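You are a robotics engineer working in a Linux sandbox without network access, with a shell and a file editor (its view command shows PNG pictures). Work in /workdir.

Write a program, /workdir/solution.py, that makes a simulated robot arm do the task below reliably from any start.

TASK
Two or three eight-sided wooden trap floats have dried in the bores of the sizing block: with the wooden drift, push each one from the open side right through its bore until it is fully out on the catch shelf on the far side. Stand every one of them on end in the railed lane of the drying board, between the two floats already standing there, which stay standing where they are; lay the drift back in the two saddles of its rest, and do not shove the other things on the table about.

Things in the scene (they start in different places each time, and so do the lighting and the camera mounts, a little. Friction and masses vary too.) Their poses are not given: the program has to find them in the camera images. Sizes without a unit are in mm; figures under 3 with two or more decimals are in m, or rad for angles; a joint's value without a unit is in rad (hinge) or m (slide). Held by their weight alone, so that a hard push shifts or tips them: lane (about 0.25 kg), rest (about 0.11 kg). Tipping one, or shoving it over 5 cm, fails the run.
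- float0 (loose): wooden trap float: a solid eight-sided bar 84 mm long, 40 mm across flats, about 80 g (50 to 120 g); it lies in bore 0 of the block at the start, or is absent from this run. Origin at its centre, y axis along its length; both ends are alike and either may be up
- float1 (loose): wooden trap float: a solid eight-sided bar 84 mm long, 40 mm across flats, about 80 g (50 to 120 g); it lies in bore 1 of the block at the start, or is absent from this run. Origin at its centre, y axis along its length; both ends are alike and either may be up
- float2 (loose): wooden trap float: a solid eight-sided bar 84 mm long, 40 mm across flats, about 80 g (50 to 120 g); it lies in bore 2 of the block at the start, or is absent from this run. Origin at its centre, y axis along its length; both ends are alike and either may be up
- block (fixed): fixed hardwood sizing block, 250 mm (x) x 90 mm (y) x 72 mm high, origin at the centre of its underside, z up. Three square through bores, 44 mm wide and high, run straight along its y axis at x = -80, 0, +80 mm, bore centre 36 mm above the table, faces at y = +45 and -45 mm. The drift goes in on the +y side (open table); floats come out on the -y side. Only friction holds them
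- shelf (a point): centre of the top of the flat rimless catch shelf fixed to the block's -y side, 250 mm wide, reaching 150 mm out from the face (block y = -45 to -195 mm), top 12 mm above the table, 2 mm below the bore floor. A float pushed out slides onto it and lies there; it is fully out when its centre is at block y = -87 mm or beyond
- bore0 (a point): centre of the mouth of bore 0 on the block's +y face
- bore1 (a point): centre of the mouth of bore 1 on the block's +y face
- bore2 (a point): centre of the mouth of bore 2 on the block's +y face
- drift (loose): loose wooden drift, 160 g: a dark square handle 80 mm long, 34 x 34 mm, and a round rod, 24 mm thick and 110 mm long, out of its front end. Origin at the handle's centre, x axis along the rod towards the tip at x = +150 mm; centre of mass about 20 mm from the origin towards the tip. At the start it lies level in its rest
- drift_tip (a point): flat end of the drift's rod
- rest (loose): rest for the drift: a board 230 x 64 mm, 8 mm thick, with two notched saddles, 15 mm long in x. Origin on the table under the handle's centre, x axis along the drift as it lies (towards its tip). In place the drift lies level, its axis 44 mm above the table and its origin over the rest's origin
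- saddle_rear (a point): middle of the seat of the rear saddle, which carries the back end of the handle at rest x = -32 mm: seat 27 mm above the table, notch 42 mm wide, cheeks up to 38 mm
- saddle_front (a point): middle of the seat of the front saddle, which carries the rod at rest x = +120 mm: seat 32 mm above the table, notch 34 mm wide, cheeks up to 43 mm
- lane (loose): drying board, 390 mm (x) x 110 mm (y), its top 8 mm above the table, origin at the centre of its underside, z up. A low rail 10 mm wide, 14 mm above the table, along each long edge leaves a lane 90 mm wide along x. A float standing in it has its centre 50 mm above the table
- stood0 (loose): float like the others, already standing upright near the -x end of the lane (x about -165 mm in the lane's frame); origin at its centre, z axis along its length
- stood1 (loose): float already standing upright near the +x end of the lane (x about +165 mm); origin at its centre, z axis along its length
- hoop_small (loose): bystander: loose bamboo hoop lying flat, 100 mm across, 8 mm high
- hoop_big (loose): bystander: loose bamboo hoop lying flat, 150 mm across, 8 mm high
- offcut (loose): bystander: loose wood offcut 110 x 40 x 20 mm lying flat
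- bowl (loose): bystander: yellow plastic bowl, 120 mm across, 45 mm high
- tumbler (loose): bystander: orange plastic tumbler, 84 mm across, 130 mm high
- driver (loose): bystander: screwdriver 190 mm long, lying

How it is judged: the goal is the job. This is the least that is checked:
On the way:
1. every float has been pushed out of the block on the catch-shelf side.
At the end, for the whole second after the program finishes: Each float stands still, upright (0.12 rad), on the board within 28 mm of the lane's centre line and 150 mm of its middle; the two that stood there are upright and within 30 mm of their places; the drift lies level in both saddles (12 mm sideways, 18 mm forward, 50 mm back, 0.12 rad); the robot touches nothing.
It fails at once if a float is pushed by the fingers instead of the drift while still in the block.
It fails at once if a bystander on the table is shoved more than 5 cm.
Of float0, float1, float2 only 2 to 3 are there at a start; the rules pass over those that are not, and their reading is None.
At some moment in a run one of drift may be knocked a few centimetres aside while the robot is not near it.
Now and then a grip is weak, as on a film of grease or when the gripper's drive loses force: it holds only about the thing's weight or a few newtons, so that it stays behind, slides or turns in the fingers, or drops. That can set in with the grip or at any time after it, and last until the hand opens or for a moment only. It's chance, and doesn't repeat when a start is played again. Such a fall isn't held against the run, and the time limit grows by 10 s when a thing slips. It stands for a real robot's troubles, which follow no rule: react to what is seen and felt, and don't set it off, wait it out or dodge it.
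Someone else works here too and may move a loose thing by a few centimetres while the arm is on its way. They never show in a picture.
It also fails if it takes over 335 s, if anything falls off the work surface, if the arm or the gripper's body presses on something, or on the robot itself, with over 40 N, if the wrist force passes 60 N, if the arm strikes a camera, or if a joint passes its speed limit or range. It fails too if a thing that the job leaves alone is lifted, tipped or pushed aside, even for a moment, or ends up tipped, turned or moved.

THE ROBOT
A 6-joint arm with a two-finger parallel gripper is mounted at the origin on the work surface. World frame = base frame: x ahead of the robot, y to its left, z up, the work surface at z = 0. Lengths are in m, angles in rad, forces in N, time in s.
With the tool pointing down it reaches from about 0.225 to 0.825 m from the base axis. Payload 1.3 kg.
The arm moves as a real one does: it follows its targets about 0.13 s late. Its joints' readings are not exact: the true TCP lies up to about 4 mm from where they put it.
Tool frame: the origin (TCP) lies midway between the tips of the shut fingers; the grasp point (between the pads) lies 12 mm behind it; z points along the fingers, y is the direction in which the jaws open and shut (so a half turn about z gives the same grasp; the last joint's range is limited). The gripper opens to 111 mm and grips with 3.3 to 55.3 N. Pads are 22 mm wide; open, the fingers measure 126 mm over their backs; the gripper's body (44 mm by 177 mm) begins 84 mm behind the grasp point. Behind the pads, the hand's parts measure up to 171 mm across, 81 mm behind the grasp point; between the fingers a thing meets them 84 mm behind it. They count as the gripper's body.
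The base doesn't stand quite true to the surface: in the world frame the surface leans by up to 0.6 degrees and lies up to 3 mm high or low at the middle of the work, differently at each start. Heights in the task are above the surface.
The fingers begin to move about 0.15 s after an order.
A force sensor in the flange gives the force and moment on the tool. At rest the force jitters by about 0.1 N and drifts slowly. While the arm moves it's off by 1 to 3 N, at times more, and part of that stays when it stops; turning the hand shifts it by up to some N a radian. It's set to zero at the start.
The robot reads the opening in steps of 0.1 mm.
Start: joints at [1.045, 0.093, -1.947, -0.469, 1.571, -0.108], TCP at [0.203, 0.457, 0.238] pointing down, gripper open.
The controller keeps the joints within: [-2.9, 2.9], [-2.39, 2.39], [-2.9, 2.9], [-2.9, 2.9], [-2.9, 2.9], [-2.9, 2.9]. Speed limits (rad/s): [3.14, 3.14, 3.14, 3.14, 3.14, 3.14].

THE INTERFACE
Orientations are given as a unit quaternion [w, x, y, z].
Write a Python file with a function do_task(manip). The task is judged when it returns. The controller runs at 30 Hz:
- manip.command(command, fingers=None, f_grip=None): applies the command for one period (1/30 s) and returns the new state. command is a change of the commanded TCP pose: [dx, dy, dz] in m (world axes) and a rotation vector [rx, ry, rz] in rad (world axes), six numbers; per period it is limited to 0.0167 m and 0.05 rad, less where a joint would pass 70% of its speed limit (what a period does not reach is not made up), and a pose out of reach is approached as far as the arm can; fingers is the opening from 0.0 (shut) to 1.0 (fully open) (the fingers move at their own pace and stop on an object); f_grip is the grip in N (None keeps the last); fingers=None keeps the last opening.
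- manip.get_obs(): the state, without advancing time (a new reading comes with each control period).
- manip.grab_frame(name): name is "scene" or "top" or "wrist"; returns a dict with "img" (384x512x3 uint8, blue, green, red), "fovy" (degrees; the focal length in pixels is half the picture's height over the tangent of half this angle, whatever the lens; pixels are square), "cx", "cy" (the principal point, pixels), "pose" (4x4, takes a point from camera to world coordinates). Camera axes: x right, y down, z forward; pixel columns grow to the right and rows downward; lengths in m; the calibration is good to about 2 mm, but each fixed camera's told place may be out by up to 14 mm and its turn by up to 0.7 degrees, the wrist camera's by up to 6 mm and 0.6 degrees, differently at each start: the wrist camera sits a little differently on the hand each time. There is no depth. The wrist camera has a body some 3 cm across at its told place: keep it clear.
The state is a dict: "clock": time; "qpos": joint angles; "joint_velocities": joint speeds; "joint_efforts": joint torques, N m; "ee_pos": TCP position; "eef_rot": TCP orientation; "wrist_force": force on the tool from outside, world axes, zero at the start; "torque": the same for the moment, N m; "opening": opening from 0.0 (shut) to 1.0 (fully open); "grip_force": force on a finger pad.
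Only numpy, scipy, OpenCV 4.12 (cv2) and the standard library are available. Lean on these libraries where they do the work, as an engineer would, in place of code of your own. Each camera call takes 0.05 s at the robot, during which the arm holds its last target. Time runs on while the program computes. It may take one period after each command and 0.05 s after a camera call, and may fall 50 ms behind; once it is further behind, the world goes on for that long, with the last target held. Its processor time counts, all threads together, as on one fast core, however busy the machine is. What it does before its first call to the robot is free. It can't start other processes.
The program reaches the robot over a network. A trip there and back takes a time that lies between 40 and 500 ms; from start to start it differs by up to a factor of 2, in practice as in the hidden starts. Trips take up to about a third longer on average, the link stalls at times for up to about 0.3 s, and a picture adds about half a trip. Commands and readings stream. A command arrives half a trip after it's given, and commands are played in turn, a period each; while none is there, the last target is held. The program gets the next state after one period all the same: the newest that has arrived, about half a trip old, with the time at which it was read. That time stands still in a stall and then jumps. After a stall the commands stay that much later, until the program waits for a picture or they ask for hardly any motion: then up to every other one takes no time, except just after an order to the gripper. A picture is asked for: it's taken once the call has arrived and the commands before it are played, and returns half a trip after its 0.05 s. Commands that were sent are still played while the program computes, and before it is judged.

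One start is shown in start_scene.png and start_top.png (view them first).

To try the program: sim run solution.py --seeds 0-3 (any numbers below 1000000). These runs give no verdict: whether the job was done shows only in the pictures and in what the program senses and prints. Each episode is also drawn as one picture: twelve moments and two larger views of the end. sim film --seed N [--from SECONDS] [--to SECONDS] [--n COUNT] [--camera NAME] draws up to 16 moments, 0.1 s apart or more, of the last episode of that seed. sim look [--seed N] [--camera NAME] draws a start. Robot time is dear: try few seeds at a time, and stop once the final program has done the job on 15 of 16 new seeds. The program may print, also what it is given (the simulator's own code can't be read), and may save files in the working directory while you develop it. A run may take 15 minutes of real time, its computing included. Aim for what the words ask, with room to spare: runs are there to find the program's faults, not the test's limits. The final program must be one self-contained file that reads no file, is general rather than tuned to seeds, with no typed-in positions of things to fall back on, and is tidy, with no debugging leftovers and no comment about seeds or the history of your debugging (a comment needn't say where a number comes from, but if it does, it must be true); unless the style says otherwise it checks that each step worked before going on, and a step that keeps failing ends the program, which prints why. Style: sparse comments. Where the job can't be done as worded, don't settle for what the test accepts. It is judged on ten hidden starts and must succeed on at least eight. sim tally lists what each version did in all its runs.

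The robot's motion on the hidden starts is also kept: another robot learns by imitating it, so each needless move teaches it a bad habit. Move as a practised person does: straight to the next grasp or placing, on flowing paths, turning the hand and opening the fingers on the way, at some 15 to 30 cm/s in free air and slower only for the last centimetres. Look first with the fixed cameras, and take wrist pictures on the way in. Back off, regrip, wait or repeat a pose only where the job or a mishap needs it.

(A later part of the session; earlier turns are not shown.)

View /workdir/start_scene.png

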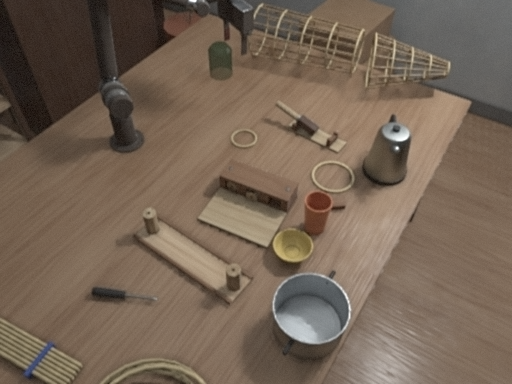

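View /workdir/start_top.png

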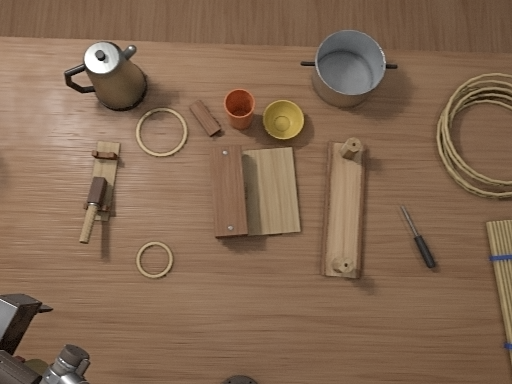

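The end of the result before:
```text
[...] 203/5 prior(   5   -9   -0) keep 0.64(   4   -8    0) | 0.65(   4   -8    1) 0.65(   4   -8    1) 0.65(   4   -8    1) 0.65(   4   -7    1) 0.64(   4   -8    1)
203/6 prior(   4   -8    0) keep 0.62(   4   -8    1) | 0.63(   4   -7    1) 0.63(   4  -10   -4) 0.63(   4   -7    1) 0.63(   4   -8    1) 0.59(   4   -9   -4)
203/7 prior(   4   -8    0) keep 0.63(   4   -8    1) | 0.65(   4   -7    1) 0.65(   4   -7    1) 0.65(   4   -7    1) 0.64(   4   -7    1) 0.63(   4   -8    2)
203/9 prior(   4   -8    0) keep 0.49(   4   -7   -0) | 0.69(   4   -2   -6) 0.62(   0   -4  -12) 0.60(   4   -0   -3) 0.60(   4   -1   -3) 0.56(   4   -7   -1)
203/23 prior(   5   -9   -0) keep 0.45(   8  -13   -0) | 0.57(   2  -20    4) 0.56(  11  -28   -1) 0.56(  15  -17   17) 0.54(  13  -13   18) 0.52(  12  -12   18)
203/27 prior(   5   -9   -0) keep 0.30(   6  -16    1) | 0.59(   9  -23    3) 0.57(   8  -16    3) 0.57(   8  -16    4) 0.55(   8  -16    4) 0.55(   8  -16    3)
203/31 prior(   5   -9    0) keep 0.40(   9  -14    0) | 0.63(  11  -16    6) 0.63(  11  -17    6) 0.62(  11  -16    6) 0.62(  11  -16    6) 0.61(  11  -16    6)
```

```bash
cd /workdir && export OMP_NUM_THREADS=1 OPENBLAS_NUM_THREADS=1 && cat > z2.py <<'E'
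from show import *
out=[]
for s in (200,201,202,203,5,8):
    log,fr,ev=loadrun(s)
    i=[k for k,f in enumerate(fr) if f[0]=='scene'][1]
    j=[k for k,f in enumerate(fr) if f[0]=='top'][1]
    out+= [fr[i][1]['img'],fr[j][1]['img']]
    print(fr[i][1]['pose'][:3,3],fr[i][1]['fovy'],fr[j][1]['pose'][:3,3],fr[j][1]['fovy'])
cv2.imwrite('m.png',grid(out,4))
E
python3 z2.py
```

View /workdir/m.png

```text
[ 1.0847 -0.8833  1.2656] 44.32455280953295 [ 0.3254 -0.0095  1.2731] 47.43155673323762
[ 1.1232 -0.8614  1.2501] 44.32455280953295 [ 0.3267 -0.0197  1.259 ] 47.43155673323762
[ 1.0923 -0.8786  1.2246] 44.32455280953295 [ 0.333  -0.0326  1.2575] 47.43155673323762
[ 1.1082 -0.8752  1.2458] 44.32455280953295 [ 0.3468 -0.0201  1.2513] 47.43155673323762
[ 1.1035 -0.8979  1.2322] 44.32455280953295 [ 0.3232 -0.023   1.25  ] 47.43155673323762
[ 1.1352 -0.8752  1.2119] 44.32455280953295 [ 0.3492 -0.0184  1.2639] 47.43155673323762
```

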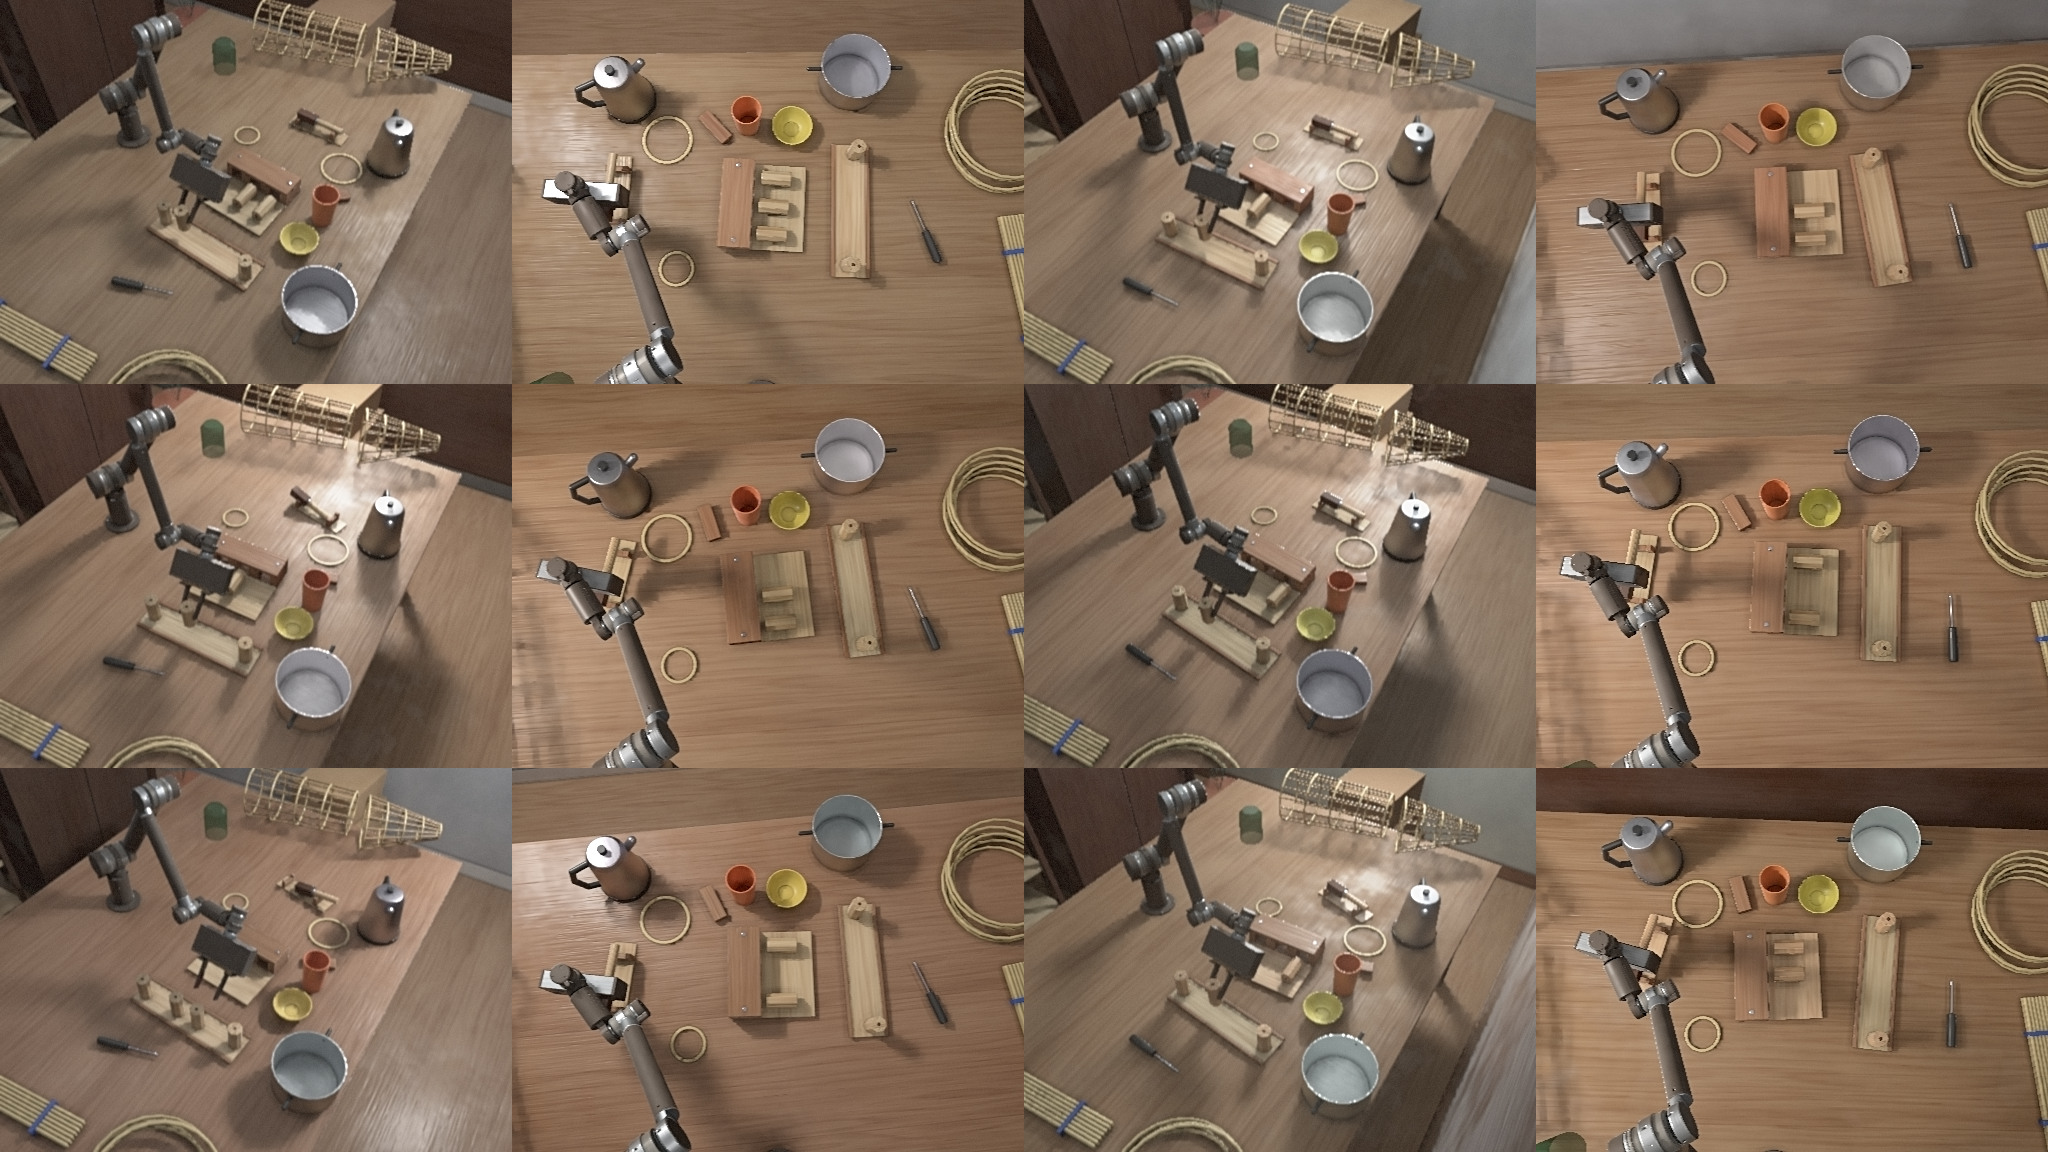

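```bash
cd /workdir && export OMP_NUM_THREADS=1 OPENBLAS_NUM_THREADS=1 && cp -r src src_v8 && cat > e1.py <<'E'
from ed import sub
import re
s=open('src/b_vision.py').read()
a=s.index('    def choose(self'); b=s.index('    def settled(self')
s=s[:a]+'''    def choose(self, name, shape, guesses, sigma, pictures, least, parent="table", keep=0.):
        """Fit a thing from each guess and adopt the best fit. Returns its merit, or 0 if none reaches `least`.

        The present pose competes too if `keep` gives it a lead, and poses in which the thing would lie still have one.
        """
        before = best = self.save()
        top, adopted, tried, stills = 0, 0, [], []
        queue = [(None, sigma, keep)] * bool(keep) + [(guess, sigma, 0) for guess in guesses]
        for guess, doubt, lead in queue:
            self.restore(before)
            if guess is not None:
                if doubt is sigma and any(close(guess, T, .006, 5) for T in tried):
                    continue
                self.put(name, parent, guess, doubt, shape)
            merit = self.fit(name, pictures, guessed=guess is not None and parent != "hand")
            merit += TONE_WEIGHT * self.tone(name, pictures)
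            T = self.local[name]
            tried += [T] * (guess is not None)
            if sigma is TUMBLED and merit > max(least, adopted) - .15:
                still = self.settled(shape, T) if abs(T[2, 0]) < .9 else None
                if still is None or doubt is SETTLED and close(still, T, .003, 3):
                    lead += LYING_STILL
                elif len(stills) < 8 and not any(close(still, U, .003, 2) for U in stills):
                    stills.append(still)
                    queue.append((still, SETTLED, lead))
            if merit > least and merit + lead > top:
                top, adopted, best = merit + lead, merit, self.save()
        self.restore(best)
        return adopted

'''+s[b:]
s=s.replace('''def saturate(''','''ON_TABLE = spread((5, 5, 0), (0, 0, 3))
SETTLED = spread((4, 4, .6), (1, .5, 3))
TUMBLED = spread((5, 5, 5), (7, 6, 4))
STANDING = spread((.5, 4, 4), (12, .5, .5))


def saturate(''')
s=s.replace("TONE_WEIGHT = .4\n","TONE_WEIGHT = .4\nLYING_STILL = .1\n")
s=s.replace('''        close = picture.camera == "wrist"''','''        near = picture.camera == "wrist"''').replace("camera[:3, 3]), close)","camera[:3, 3]), near)").replace("20 if close else","20 if near else")
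open('src/b_vision.py','w').write(s)
sub('a','def heading(v):','''def close(A, B, distance, degrees):
    return np.less(gap(A, B), (distance, degrees * DEG)).all()


def heading(v):''')
sub('e','''ON_TABLE = spread((5, 5, 0), (0, 0, 3))
SETTLED = spread((4, 4, .6), (1, .5, 3))
TUMBLED = spread((5, 5, 5), (7, 6, 4))
STANDING = spread((.5, 4, 4), (12, .5, .5))
''','')
s=open('src/e_task.py').read()
a=s.index('        world.fit("drift", pictures)\n        self.settle'); b=s.index('    def other_floats')
s=s[:a]+'        need("drift", DRIFT, [drift], TUMBLED)\n\n'+s[b:]
open('src/e_task.py','w').write(s)
sub('e','''            postures += [at(z=z, yaw=heading(T[:3, 0])) for z in (.02, .04)]
''','''            postures += [at(z=z, yaw=heading(T[:3, 0]), pitch=p * DEG) for z, p in ((.02, 0), (.034, -9), (.044, 0), (.05, 12))]
''')
sub('e','''6 * DEG), 3, size / 4)
''','''6 * DEG), 3, size / 4)
        if shape is DRIFT and close(T, self.seat(), .04, 25):
            guesses.append(world.local["rest"] @ at(z=DRIFT_HEIGHT))
''')
sub('e','''        merit = world.choose(name, shape, guesses, sigma, pictures, least, parent, keep=True)
        if merit and sigma is TUMBLED:
            self.settle(name, pictures, least, merit)
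        return merit
''','''        return world.choose(name, shape, guesses, sigma, pictures, least, parent, keep=.04)
''')
sub('e','''            merit = world.choose(name, shape, self.unclaimed(name, guesses)[:10], sigma, pictures, least)
            if merit:
                if shape is not REST and abs(world.local[name][2, 0]) < .9:
                    self.settle(name, pictures, .3, merit)
                return
''','''            if world.choose(name, shape, self.unclaimed(name, guesses)[:10], sigma, pictures, least):
                return
''')
sub('e','''close(T, self.seat(), .04, 25)''','''close(T, world.local["rest"] @ at(z=DRIFT_HEIGHT), .04, 25)''')
E
python3 e1.py && cat > t8.py <<'E'
from show import *
import time
runs=[int(x) for x in sys.argv[2].split(',')]; name=sys.argv[1]; out=[]
for s in runs:
    log,fr,ev=loadrun(s); seen=set()
    for t,n,idx,q,ok,st,pre in ev:
        if n.startswith(name) and n in pre[2] and pre[1].get(n)=='table' and idx[-1]>1 and idx[-1] not in seen:
            seen.add(idx[-1])
            j=Job.__new__(Job); w=j.world=world(fr,pre); pics=[Picture(*fr[i]) for i in idx]
            old=[e for e in ev if e[1]==n and e[2]==idx][-1][5]; wo=world(fr,old)
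            def desc(w):
                T=w.relative(n,'rest' if name=='drift' else 'block'); return '(%4.0f %4.0f %4.0f |y%4.0f p%3.0f r%3.0f)'%(*T[:3,3]*1e3,np.degrees(heading(T[:3,0])),np.degrees(np.arcsin(T[2,0])),np.degrees(np.arcsin(T[2,1])))
            p=desc(w); t0=time.time(); m=j.track(n,pics,.45)
            print(s,idx,fr[idx[-1]][0][0],'pre',p,'old',desc(wo),'new',desc(w),'%.2f'%m,'%.2fs'%(time.time()-t0))
            if len(sys.argv)>3 and fr[idx[-1]][0]=='wrist' and idx[-1]>5:
                im=draw(w,pics[-1],fr[idx[-1]][1]['img'],names=[n,'rest'],z=2,crop=(0,384,150,350)); cv2.putText(im,'%d/%d'%(s,idx[-1]),(4,16),0,.6,(255,255,255),1); out.append(im)
if out: cv2.imwrite('m.png',grid(out,6))
E
python3 t8.py drift 0,5,8,200,201,202,203
```

```text
0 [4] w pre (   7   -2   36 |y 179 p 17 r -0) old (   6   -1   35 |y 180 p 16 r  0) new (   6   -1   35 |y 180 p 16 r  0) 0.94 0.26s
0 [10] w pre (  -2   -0   44 |y  -0 p -0 r  0) old (  -2   -1   44 |y  -0 p  0 r  1) new (   2   -1   38 |y   0 p  8 r  2) 0.89 0.21s
0 [17, 18] s pre (  -2   -1   44 |y  -0 p  0 r  1) old (  -0   -1   44 |y  -0 p  0 r  0) new (   0   -1   44 |y  -0 p  0 r  0) 0.86 0.24s
5 [4] w pre (  19    0   31 |y-180 p 10 r -0) old (  22    1   31 |y 180 p 10 r -0) new (  22    1   31 |y 180 p 10 r -0) 0.96 0.21s
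5 [10] w pre (  -2    0   44 |y   0 p -0 r -0) old (  -2    0   44 |y  -0 p  0 r  0) new (  -2    0   44 |y  -0 p  0 r  0) 0.74 0.20s
5 [17, 18] s pre (  -1    1   44 |y  -1 p -0 r  0) old (  54   -4   33 |y   2 p 11 r  0) new (  54   -4   33 |y   2 p 11 r  0) 0.96 0.22s
5 [19] w pre (  53   -4   33 |y   2 p 11 r  0) old (  55   -3   32 |y   1 p 11 r -0) new (  55   -3   32 |y   1 p 11 r -0) 0.95 0.21s
5 [22] w pre (  -2   -0   44 |y   0 p  0 r -0) old (  -2    1   44 |y  -1 p  0 r -0) new (  -2    1   44 |y  -1 p  0 r -0) 0.76 0.26s
5 [23, 24] s pre (  -2    1   44 |y  -1 p  0 r -0) old (  -3    1   44 |y   0 p  0 r  0) new (  -3    1   44 |y   0 p  0 r  0) 0.77 0.26s
8 [4] w pre (  23   -3   31 |y 179 p  9 r -0) old (  20   -1   31 |y 180 p 10 r -1) new (  20   -1   31 |y 180 p 10 r -1) 0.95 0.17s
8 [6] w pre (  -9  -96   18 |y -73 p -0 r  0) old (  -7  -92   17 |y -72 p -0 r -0) new (  -7  -91   17 |y -72 p -0 r -0) 1.00 0.19s
8 [12] w pre (  -2   -0   44 |y   0 p -0 r  0) old (  -2    1   44 |y  -0 p  0 r  1) new (  -2    1   44 |y  -0 p  0 r  1) 0.80 0.28s
8 [21, 22] s pre (  -2    1   44 |y  -0 p  0 r  1) old (   4   18   41 |y  -3 p  3 r  2) new (   4   17   44 |y  -2 p  0 r  0) 0.95 0.30s
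8 [23] w pre (   1    3   41 |y  -0 p  3 r  2) old (  -1    3   44 |y   1 p -0 r  0) new (  -1    3   44 |y   1 p -0 r  0) 0.95 0.24s
8 [24, 25] s pre (  -1    3   44 |y   1 p -0 r  0) old (   3    2   44 |y   1 p  0 r  0) new (   3    2   44 |y   1 p  0 r  0) 0.78 0.34s
200 [4] w pre (  13   -1   34 |y 180 p 14 r -0) old (  15    1   35 |y 180 p 14 r -0) new (  15    1   35 |y 180 p 14 r -0) 0.90 0.25s
200 [11] w pre (  -2   -0   44 |y  -0 p  0 r -0) old (  -2    1   44 |y  -1 p  0 r  0) new (  -2    1   44 |y  -1 p  0 r  0) 0.76 0.14s
200 [24, 25] s pre (  -2    1   44 |y  -1 p  0 r  0) old (  -1   -1   44 |y  -2 p  0 r  0) new (  -1   -1   44 |y  -2 p  0 r  0) 0.86 0.23s
201 [4] w pre (   2    1   37 |y 180 p 18 r -0) old (   2   -1   36 |y 180 p 18 r  0) new (   2   -1   36 |y 180 p 18 r  0) 0.94 0.18s
201 [10] w pre (  -2    0   44 |y  -0 p  0 r  0) old (  -2    1   44 |y  -0 p -0 r  0) new (  -2    1   44 |y  -0 p  0 r  0) 0.76 0.32s
201 [19, 20] s pre (  -2    1   44 |y  -0 p -0 r  0) old (   0    1   44 |y   2 p -0 r  0) new (   0    1   44 |y   2 p  0 r  0) 0.89 0.21s
202 [4] w pre (  15   -2   34 |y 179 p 14 r -0) old (  14    0   34 |y 180 p 15 r -1) new (  14    0   34 |y 180 p 15 r -1) 0.90 0.22s
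202 [10] w pre (  -2   -0   44 |y   0 p  0 r -0) old (  -3    1   44 |y   0 p  0 r -0) new (  -3    1   44 |y   0 p -0 r -0) 0.76 0.20s
202 [19, 20] s pre (  -3    1   44 |y   0 p  0 r -0) old ( -36    3   25 |y  -8 p -0 r  0) new ( -36   -3   44 |y   3 p  0 r  0) 0.75 0.33s
202 [21] w pre ( -36    3   25 |y  -8 p -0 r  0) old ( -32   -6   29 |y   1 p  1 r -3) new ( -37   -4   46 |y  -0 p-10 r  0) 0.93 0.21s
202 [22] w pre ( -34   -4   29 |y   1 p  1 r -3) old ( -29   -8   24 |y   3 p  3 r -4) new ( -36   -4   46 |y   0 p-10 r  0) 0.94 0.28s
202 [23] w pre ( -31    3   24 |y  -1 p  3 r -4) old ( -32   -7   30 |y   2 p  1 r -6) new ( -37   -3   46 |y  -0 p-10 r -0) 0.96 0.31s
202 [24] w pre ( -34    4   30 |y  -1 p  1 r -7) old ( -37   -3   46 |y  -0 p-10 r -0) new ( -37   -3   46 |y  -0 p-10 r -0) 0.99 0.32s
202 [27] w pre (  -2   -0   44 |y   0 p -0 r -0) old (  -3   -1   45 |y   1 p  4 r -2) new (  -3   -1   44 |y   0 p  0 r -1) 0.67 0.27s
202 [28] w pre (  -3   -1   45 |y   1 p  4 r -2) old (  -2   -1   44 |y   0 p -0 r -4) new (  -2   -1   44 |y   0 p -0 r -0) 0.85 0.29s
202 [29, 30] s pre (  -2   -1   44 |y   0 p -0 r -4) old (  -0   -2   44 |y   1 p  0 r  0) new (   0   -2   44 |y   1 p -0 r  0) 0.67 0.26s
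203 [4] w pre (  17   -2   34 |y-179 p 14 r -0) old (  18   -1   31 |y 180 p 10 r -0) new (  18   -1   31 |y 180 p 10 r -0) 0.89 0.24s
203 [10] w pre (  -2    0   44 |y  -0 p -0 r  0) old (  -2    1   44 |y  -0 p  0 r  0) new (  -2    1   44 |y  -0 p  0 r  0) 0.71 0.23s
203 [19, 20] s pre (  -2    1   44 |y  -0 p  0 r  0) old (   9   13   53 |y  -0 p -4 r  0) new (   9   13   52 |y  -0 p -4 r  0) 0.80 0.33s
203 [21] w pre (   2    1   53 |y   3 p -4 r  0) old (   3    4   26 |y   1 p  8 r  1) new (   2    4   44 |y   1 p  0 r  0) 0.89 0.26s
203 [24] w pre (  -2   -0   44 |y   0 p -0 r  0) old (  15    0   30 |y   0 p  8 r  0) new (   8    0   44 |y  -0 p  0 r  0) 0.66 0.27s
203 [25] w pre (  14    0   30 |y   0 p  8 r  0) old (  15    0   30 |y   0 p  8 r -0) new (  15    0   30 |y   0 p  8 r -0) 0.85 0.28s
203 [28] w pre (  -2   -0   44 |y   0 p  0 r -0) old (   6    0   30 |y   0 p  8 r  0) new (  -2    1   44 |y   0 p  0 r  1) 0.72 0.29s
203 [29] w pre (   6    0   30 |y   0 p  8 r  0) old (   6    0   30 |y   0 p  8 r -1) new (  -1    0   44 |y   0 p -0 r  0) 0.88 0.28s
203 [32] w pre (  -2    0   44 |y   0 p -0 r  0) old (  -3    1   44 |y  -0 p  2 r  1) new (  -3    1   44 |y  -0 p  0 r  0) 0.77 0.25s
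203 [33, 34] s pre (  -3    1   44 |y  -0 p  2 r  1) old (  -3    5   44 |y  -2 p  0 r  0) new (  -3    5   44 |y  -2 p  0 r  0) 0.66 0.29s
```

```bash
cd /workdir && export OMP_NUM_THREADS=1 OPENBLAS_NUM_THREADS=1 && cat > e2.py <<'E'
from ed import sub
sub('b','(top < keel[:, 2] + .018)','(top < keel[:, 2] + .025)')
E
python3 e2.py; python3 t8.py drift 0,5,8,202,203 v | cut -c1-10,54-; python3 t8.py float 200,201,202,203
```

View /workdir/m.png

```text
0 [4] w pr 6   -1   35 |y 180 p 16 r  0) new (   6   -1   35 |y 180 p 16 r  0) 0.94 0.21s
0 [10] w p -2   -1   44 |y  -0 p  0 r  1) new (   2   -1   38 |y   0 p  8 r  2) 0.89 0.19s
0 [17, 18]d (  -0   -1   44 |y  -0 p  0 r  0) new (   0   -1   44 |y  -0 p  0 r  0) 0.86 0.23s
5 [4] w pr22    1   31 |y 180 p 10 r -0) new (  22    1   31 |y 180 p 10 r -0) 0.96 0.21s
5 [10] w p -2    0   44 |y  -0 p  0 r  0) new (  -2    0   44 |y  -0 p  0 r  0) 0.74 0.23s
5 [17, 18]d (  54   -4   33 |y   2 p 11 r  0) new (  54   -4   33 |y   2 p 11 r  0) 0.96 0.28s
5 [19] w p 55   -3   32 |y   1 p 11 r -0) new (  55   -3   32 |y   1 p 11 r -0) 0.95 0.22s
5 [22] w p -2    1   44 |y  -1 p  0 r -0) new (  -2    1   44 |y  -1 p  0 r -0) 0.76 0.24s
5 [23, 24]d (  -3    1   44 |y   0 p  0 r  0) new (  -3    1   44 |y   0 p  0 r  0) 0.77 0.31s
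8 [4] w pr20   -1   31 |y 180 p 10 r -1) new (  20   -1   31 |y 180 p 10 r -1) 0.95 0.20s
8 [6] w pr-7  -92   17 |y -72 p -0 r -0) new (  -7  -91   17 |y -72 p -0 r -0) 1.00 0.20s
8 [12] w p -2    1   44 |y  -0 p  0 r  1) new (  -2    1   44 |y  -0 p  0 r  1) 0.80 0.21s
8 [21, 22]d (   4   18   41 |y  -3 p  3 r  2) new (   4   17   44 |y  -2 p  0 r  0) 0.95 0.26s
8 [23] w p -1    3   44 |y   1 p -0 r  0) new (  -1    3   44 |y   1 p -0 r  0) 0.95 0.20s
8 [24, 25]d (   3    2   44 |y   1 p  0 r  0) new (   3    2   44 |y   1 p  0 r  0) 0.78 0.30s
202 [4] w   14    0   34 |y 180 p 15 r -1) new (  14    0   34 |y 180 p 15 r -1) 0.90 0.22s
202 [10] w(  -3    1   44 |y   0 p  0 r -0) new (  -3    1   44 |y   0 p -0 r -0) 0.76 0.24s
202 [19, 2old ( -36    3   25 |y  -8 p -0 r  0) new ( -36   -3   44 |y   3 p  0 r  0) 0.75 0.31s
202 [21] w( -32   -6   29 |y   1 p  1 r -3) new ( -37   -4   46 |y  -0 p-10 r  0) 0.93 0.19s
202 [22] w( -29   -8   24 |y   3 p  3 r -4) new ( -36   -4   46 |y   0 p-10 r  0) 0.94 0.28s
202 [23] w( -32   -7   30 |y   2 p  1 r -6) new ( -37   -3   46 |y  -0 p-10 r -0) 0.96 0.29s
202 [24] w( -37   -3   46 |y  -0 p-10 r -0) new ( -37   -3   46 |y  -0 p-10 r -0) 0.99 0.33s
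202 [27] w(  -3   -1   45 |y   1 p  4 r -2) new (  -3   -1   44 |y   0 p  0 r -1) 0.67 0.21s
202 [28] w(  -2   -1   44 |y   0 p -0 r -4) new (  -2   -1   44 |y   0 p -0 r -0) 0.85 0.26s
202 [29, 3old (  -0   -2   44 |y   1 p  0 r  0) new (   0   -2   44 |y   1 p -0 r  0) 0.67 0.27s
203 [4] w   18   -1   31 |y 180 p 10 r -0) new (  18   -1   31 |y 180 p 10 r -0) 0.89 0.21s
203 [10] w(  -2    1   44 |y  -0 p  0 r  0) new (  -2    1   44 |y  -0 p  0 r  0) 0.71 0.17s
203 [19, 2old (   9   13   53 |y  -0 p -4 r  0) new (   9   13   52 |y  -0 p -4 r  0) 0.80 0.29s
203 [21] w(   3    4   26 |y   1 p  8 r  1) new (   2    4   44 |y   1 p  0 r  0) 0.89 0.27s
203 [24] w(  15    0   30 |y   0 p  8 r  0) new (   8    0   44 |y  -0 p  0 r  0) 0.66 0.24s
203 [25] w(  15    0   30 |y   0 p  8 r -0) new (  15    0   30 |y   0 p  8 r -0) 0.85 0.26s
203 [28] w(   6    0   30 |y   0 p  8 r  0) new (  -2    1   44 |y   0 p  0 r  1) 0.72 0.23s
203 [29] w(   6    0   30 |y   0 p  8 r -1) new (  -1    0   44 |y   0 p  0 r  0) 0.88 0.21s
203 [32] w(  -3    1   44 |y  -0 p  2 r  1) new (  -3    1   44 |y  -0 p  0 r  0) 0.77 0.20s
203 [33, 3old (  -3    5   44 |y  -2 p  0 r  0) new (  -3    5   44 |y  -2 p  0 r  0) 0.66 0.28s
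200 [12] w pre (   0 -100   32 |y  90 p  0 r -0) old (  -1 -104   32 |y  89 p  1 r  3) new (  -1 -105   32 |y  89 p  0 r  2) 0.72 0.12s
200 [16] w pre (  80 -101   32 |y  90 p -0 r -0) old (  81 -109   32 |y  89 p  0 r  1) new (  81 -109   32 |y  89 p  0 r  1) 0.74 0.21s
200 [20] w pre (  81 -109   32 |y  89 p  0 r  1) old (  81 -108   32 |y  89 p  0 r  2) new (  81 -108   32 |y  89 p  0 r  1) 0.63 0.15s
201 [11] w pre (  -0 -100   32 |y  90 p  0 r -0) old (  -0 -104   32 |y  90 p  0 r  1) new (  -0 -104   32 |y  90 p  0 r  1) 0.79 0.15s
201 [15] w pre (   0 -104   32 |y  90 p  0 r  1) old (  -0 -105   32 |y  90 p  0 r  3) new (   0 -105   32 |y  90 p -0 r  1) 0.64 0.17s
202 [11] w pre (  -0 -100   32 |y  90 p -0 r -0) old (  -0 -104   32 |y  90 p -0 r -1) new (   0 -104   32 |y  90 p -0 r -1) 0.67 0.17s
202 [15] w pre (   0 -104   32 |y  90 p -0 r -1) old (   0 -104   32 |y  90 p -0 r -0) new (   0 -104   32 |y  90 p -0 r -0) 0.70 0.16s
203 [11] w pre ( -80 -100   32 |y  90 p  0 r  0) old ( -80 -102   32 |y  90 p -0 r  1) new ( -80 -102   32 |y  90 p -0 r  1) 0.69 0.15s
203 [15] w pre (  80 -101   32 |y  90 p  0 r  0) old (  81 -107   32 |y  89 p  0 r  1) new (  81 -107   32 |y  89 p  0 r  1) 0.67 0.19s
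```

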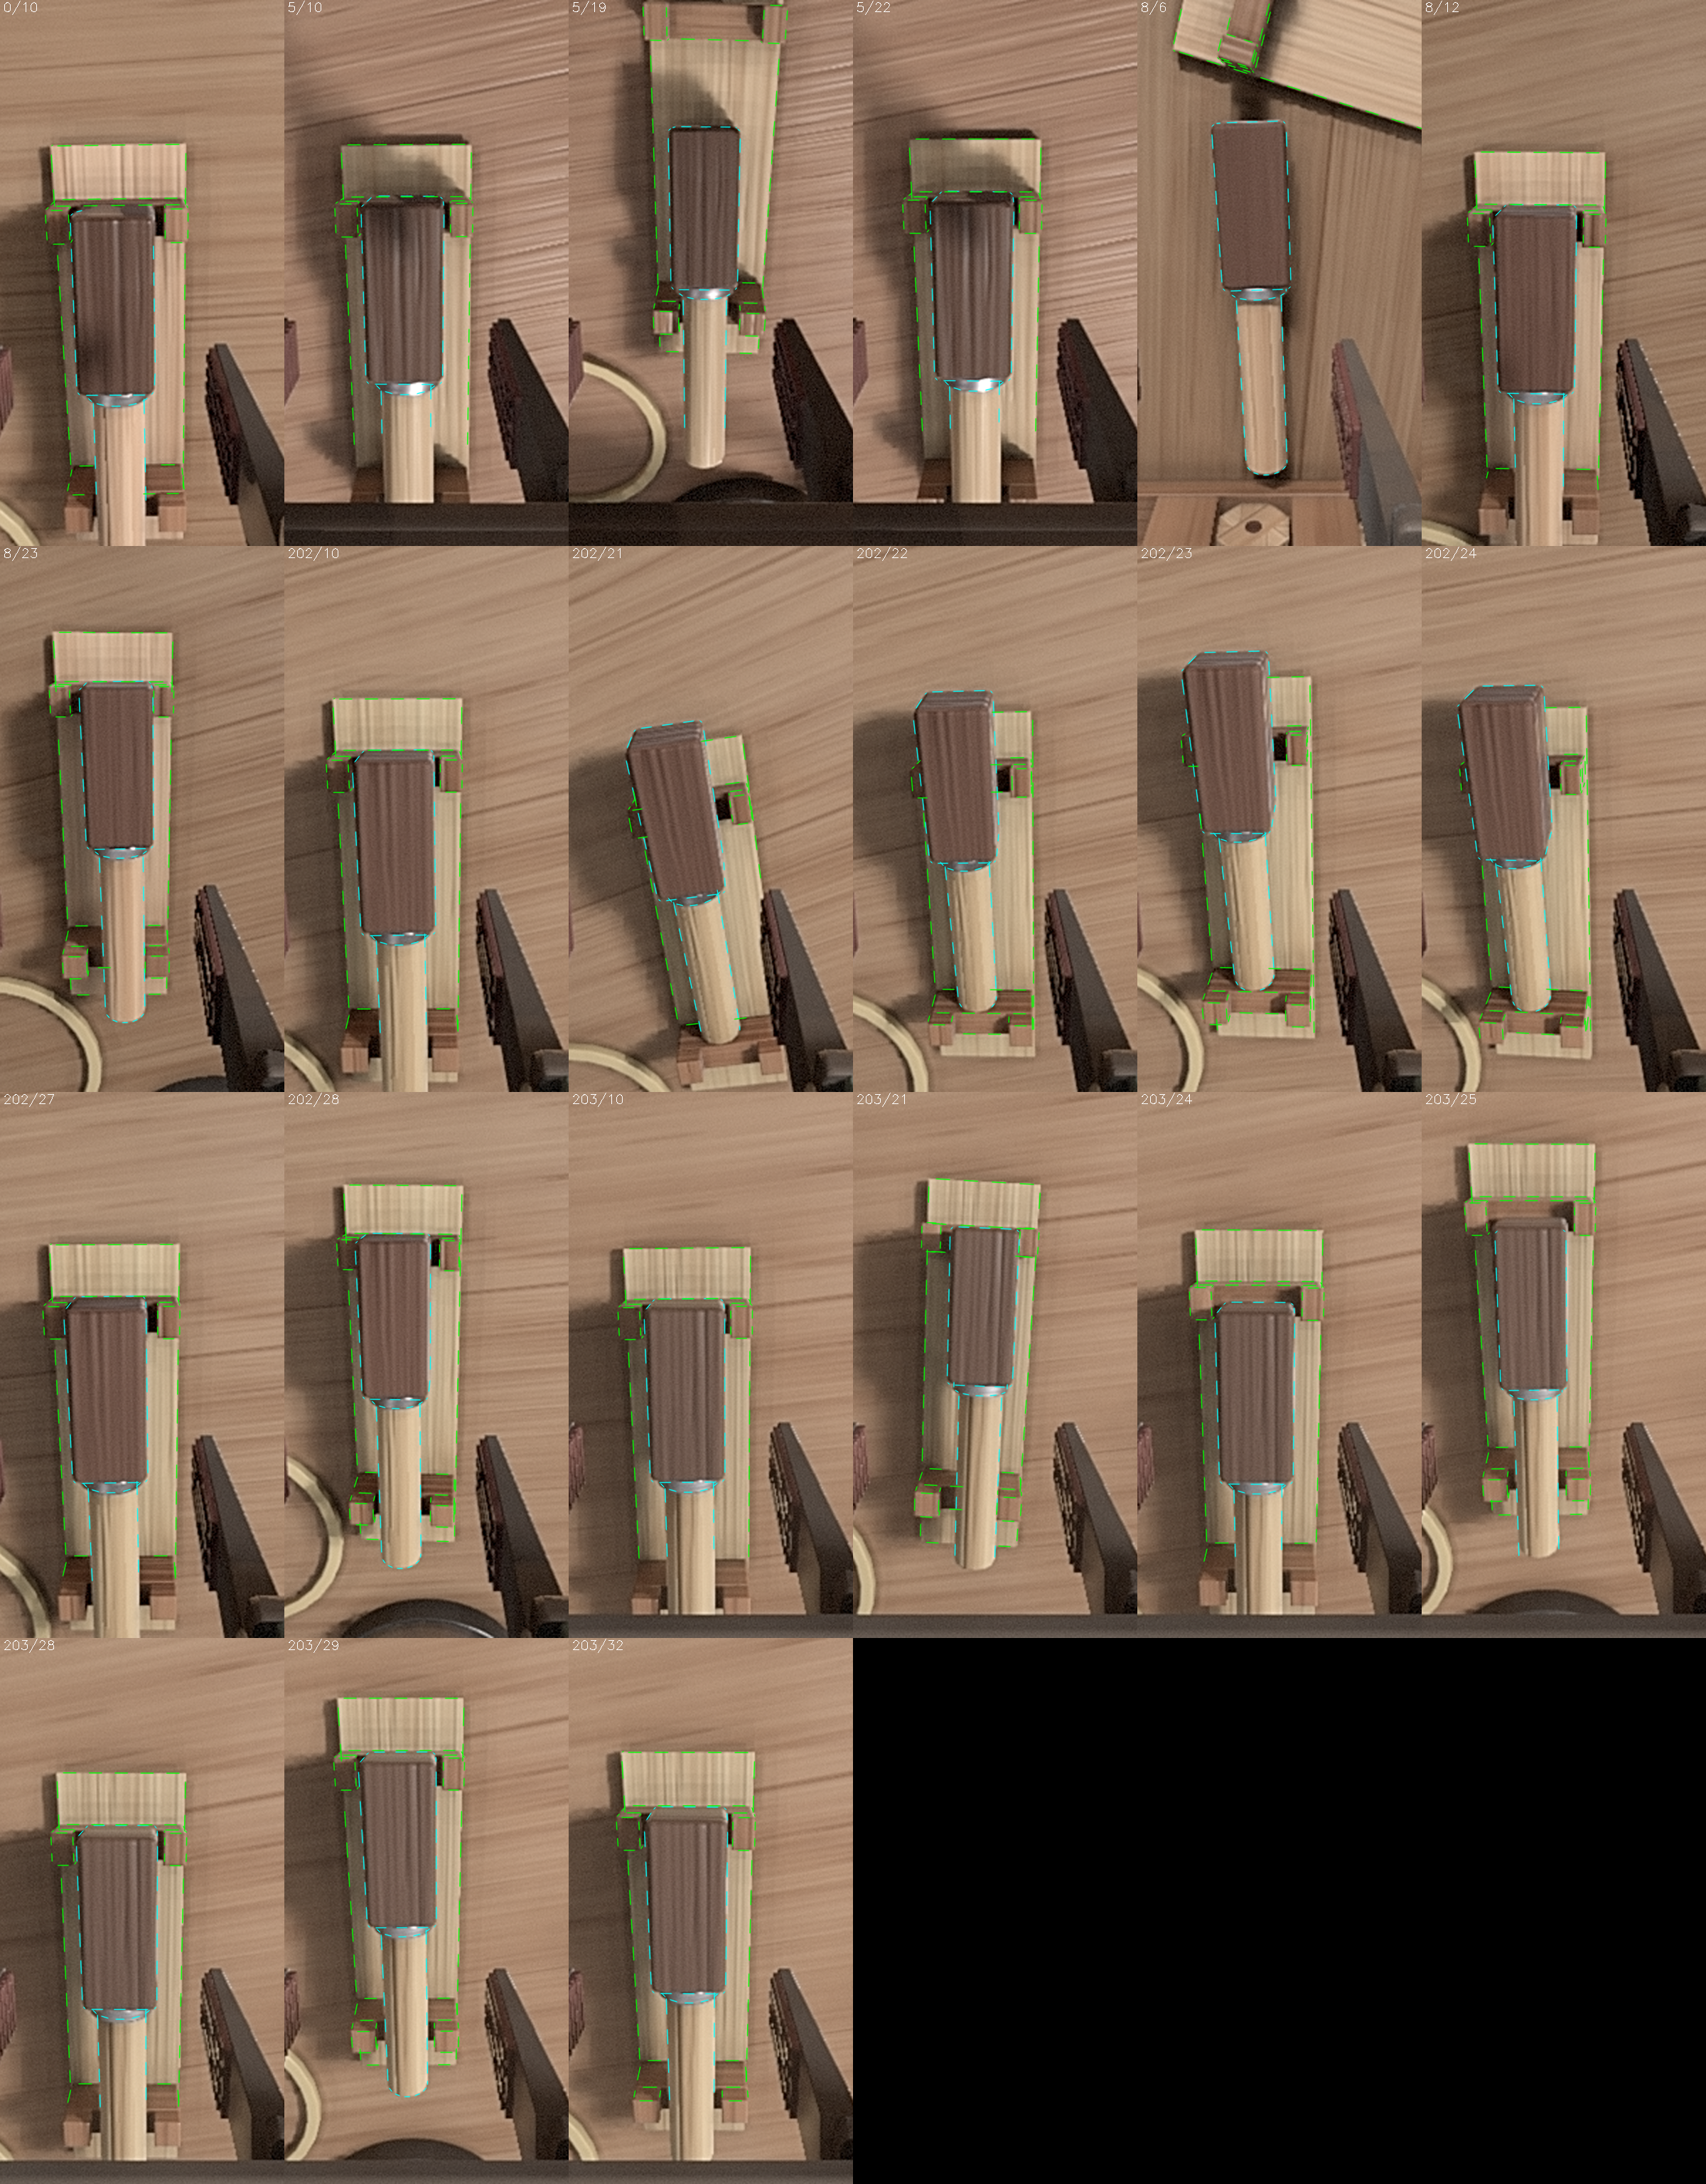

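```bash
cd /workdir && export OMP_NUM_THREADS=1 OPENBLAS_NUM_THREADS=1 && cat > t9.py <<'E'
from show import *
for s,i in ((0,10),(203,10),(203,25),(203,7),(5,10)):
    log,fr,ev=loadrun(s)
    st=[e for e in ev if e[1]=='drift' and e[2][-1]==i][-1][5]; w=world(fr,st); p=Picture(*fr[i])
    pts=apply(w.pose('drift',p.tcp),DRIFT.tones[:,:3]); print(s,i,w.read(pts,p,p.pale).round(2),w.visible(pts,p)*1)
    c=inv(w.pose('wrist',p.tcp))@w.pose('hand',p.tcp)
    print([p.project(apply(c,[x,0,z])).round() for x,z in((.024,-.091),(.022,-.096))], np.argmax(np.abs(np.diff(fr[i][1]['img'][330:,200:300].mean((1,2)))))+330)
E
python3 t9.py
```

```text
0 10 [-0.93 -0.93 -0.66 -0.41 -0.81 -0.2  -0.83 -0.2   0.95  0.86  0.78  0.8   0.8 ] [1 1 1 1 1 1 1 1 1 1 0 0 0]
[array([197., 350.]), array([194., 374.])] 362
203 10 [-0.75 -0.63 -0.14 -0.28 -0.06  0.1  -0.29  0.2   0.98  0.98  0.98 -0.53  0.24] [1 1 1 1 1 1 1 1 1 0 0 0 0]
[array([197., 325.]), array([194., 345.])] 366
203 25 [-0.84 -0.65 -0.61 -0.64 -0.41 -0.17 -0.4  -0.1   0.9   0.63  0.68  0.79  0.97] [1 1 1 1 1 1 1 1 1 1 1 1 0]
[array([197., 325.]), array([194., 346.])] 350
203 7 [-0.9  -0.93 -0.47 -0.57 -0.17 -0.37 -0.5  -0.63 -0.2   0.25  0.24  0.23  0.23] [1 1 1 1 1 1 0 0 0 0 0 0 0]
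[array([197., 325.]), array([194., 345.])] 360
5 10 [-0.97 -0.89 -0.62 -0.67 -0.67 -0.4  -0.81 -0.52  0.98  1.    1.    0.01 -0.13] [1 1 1 1 1 1 1 1 1 0 0 0 0]
[array([195., 310.]), array([192., 331.])] 353
```

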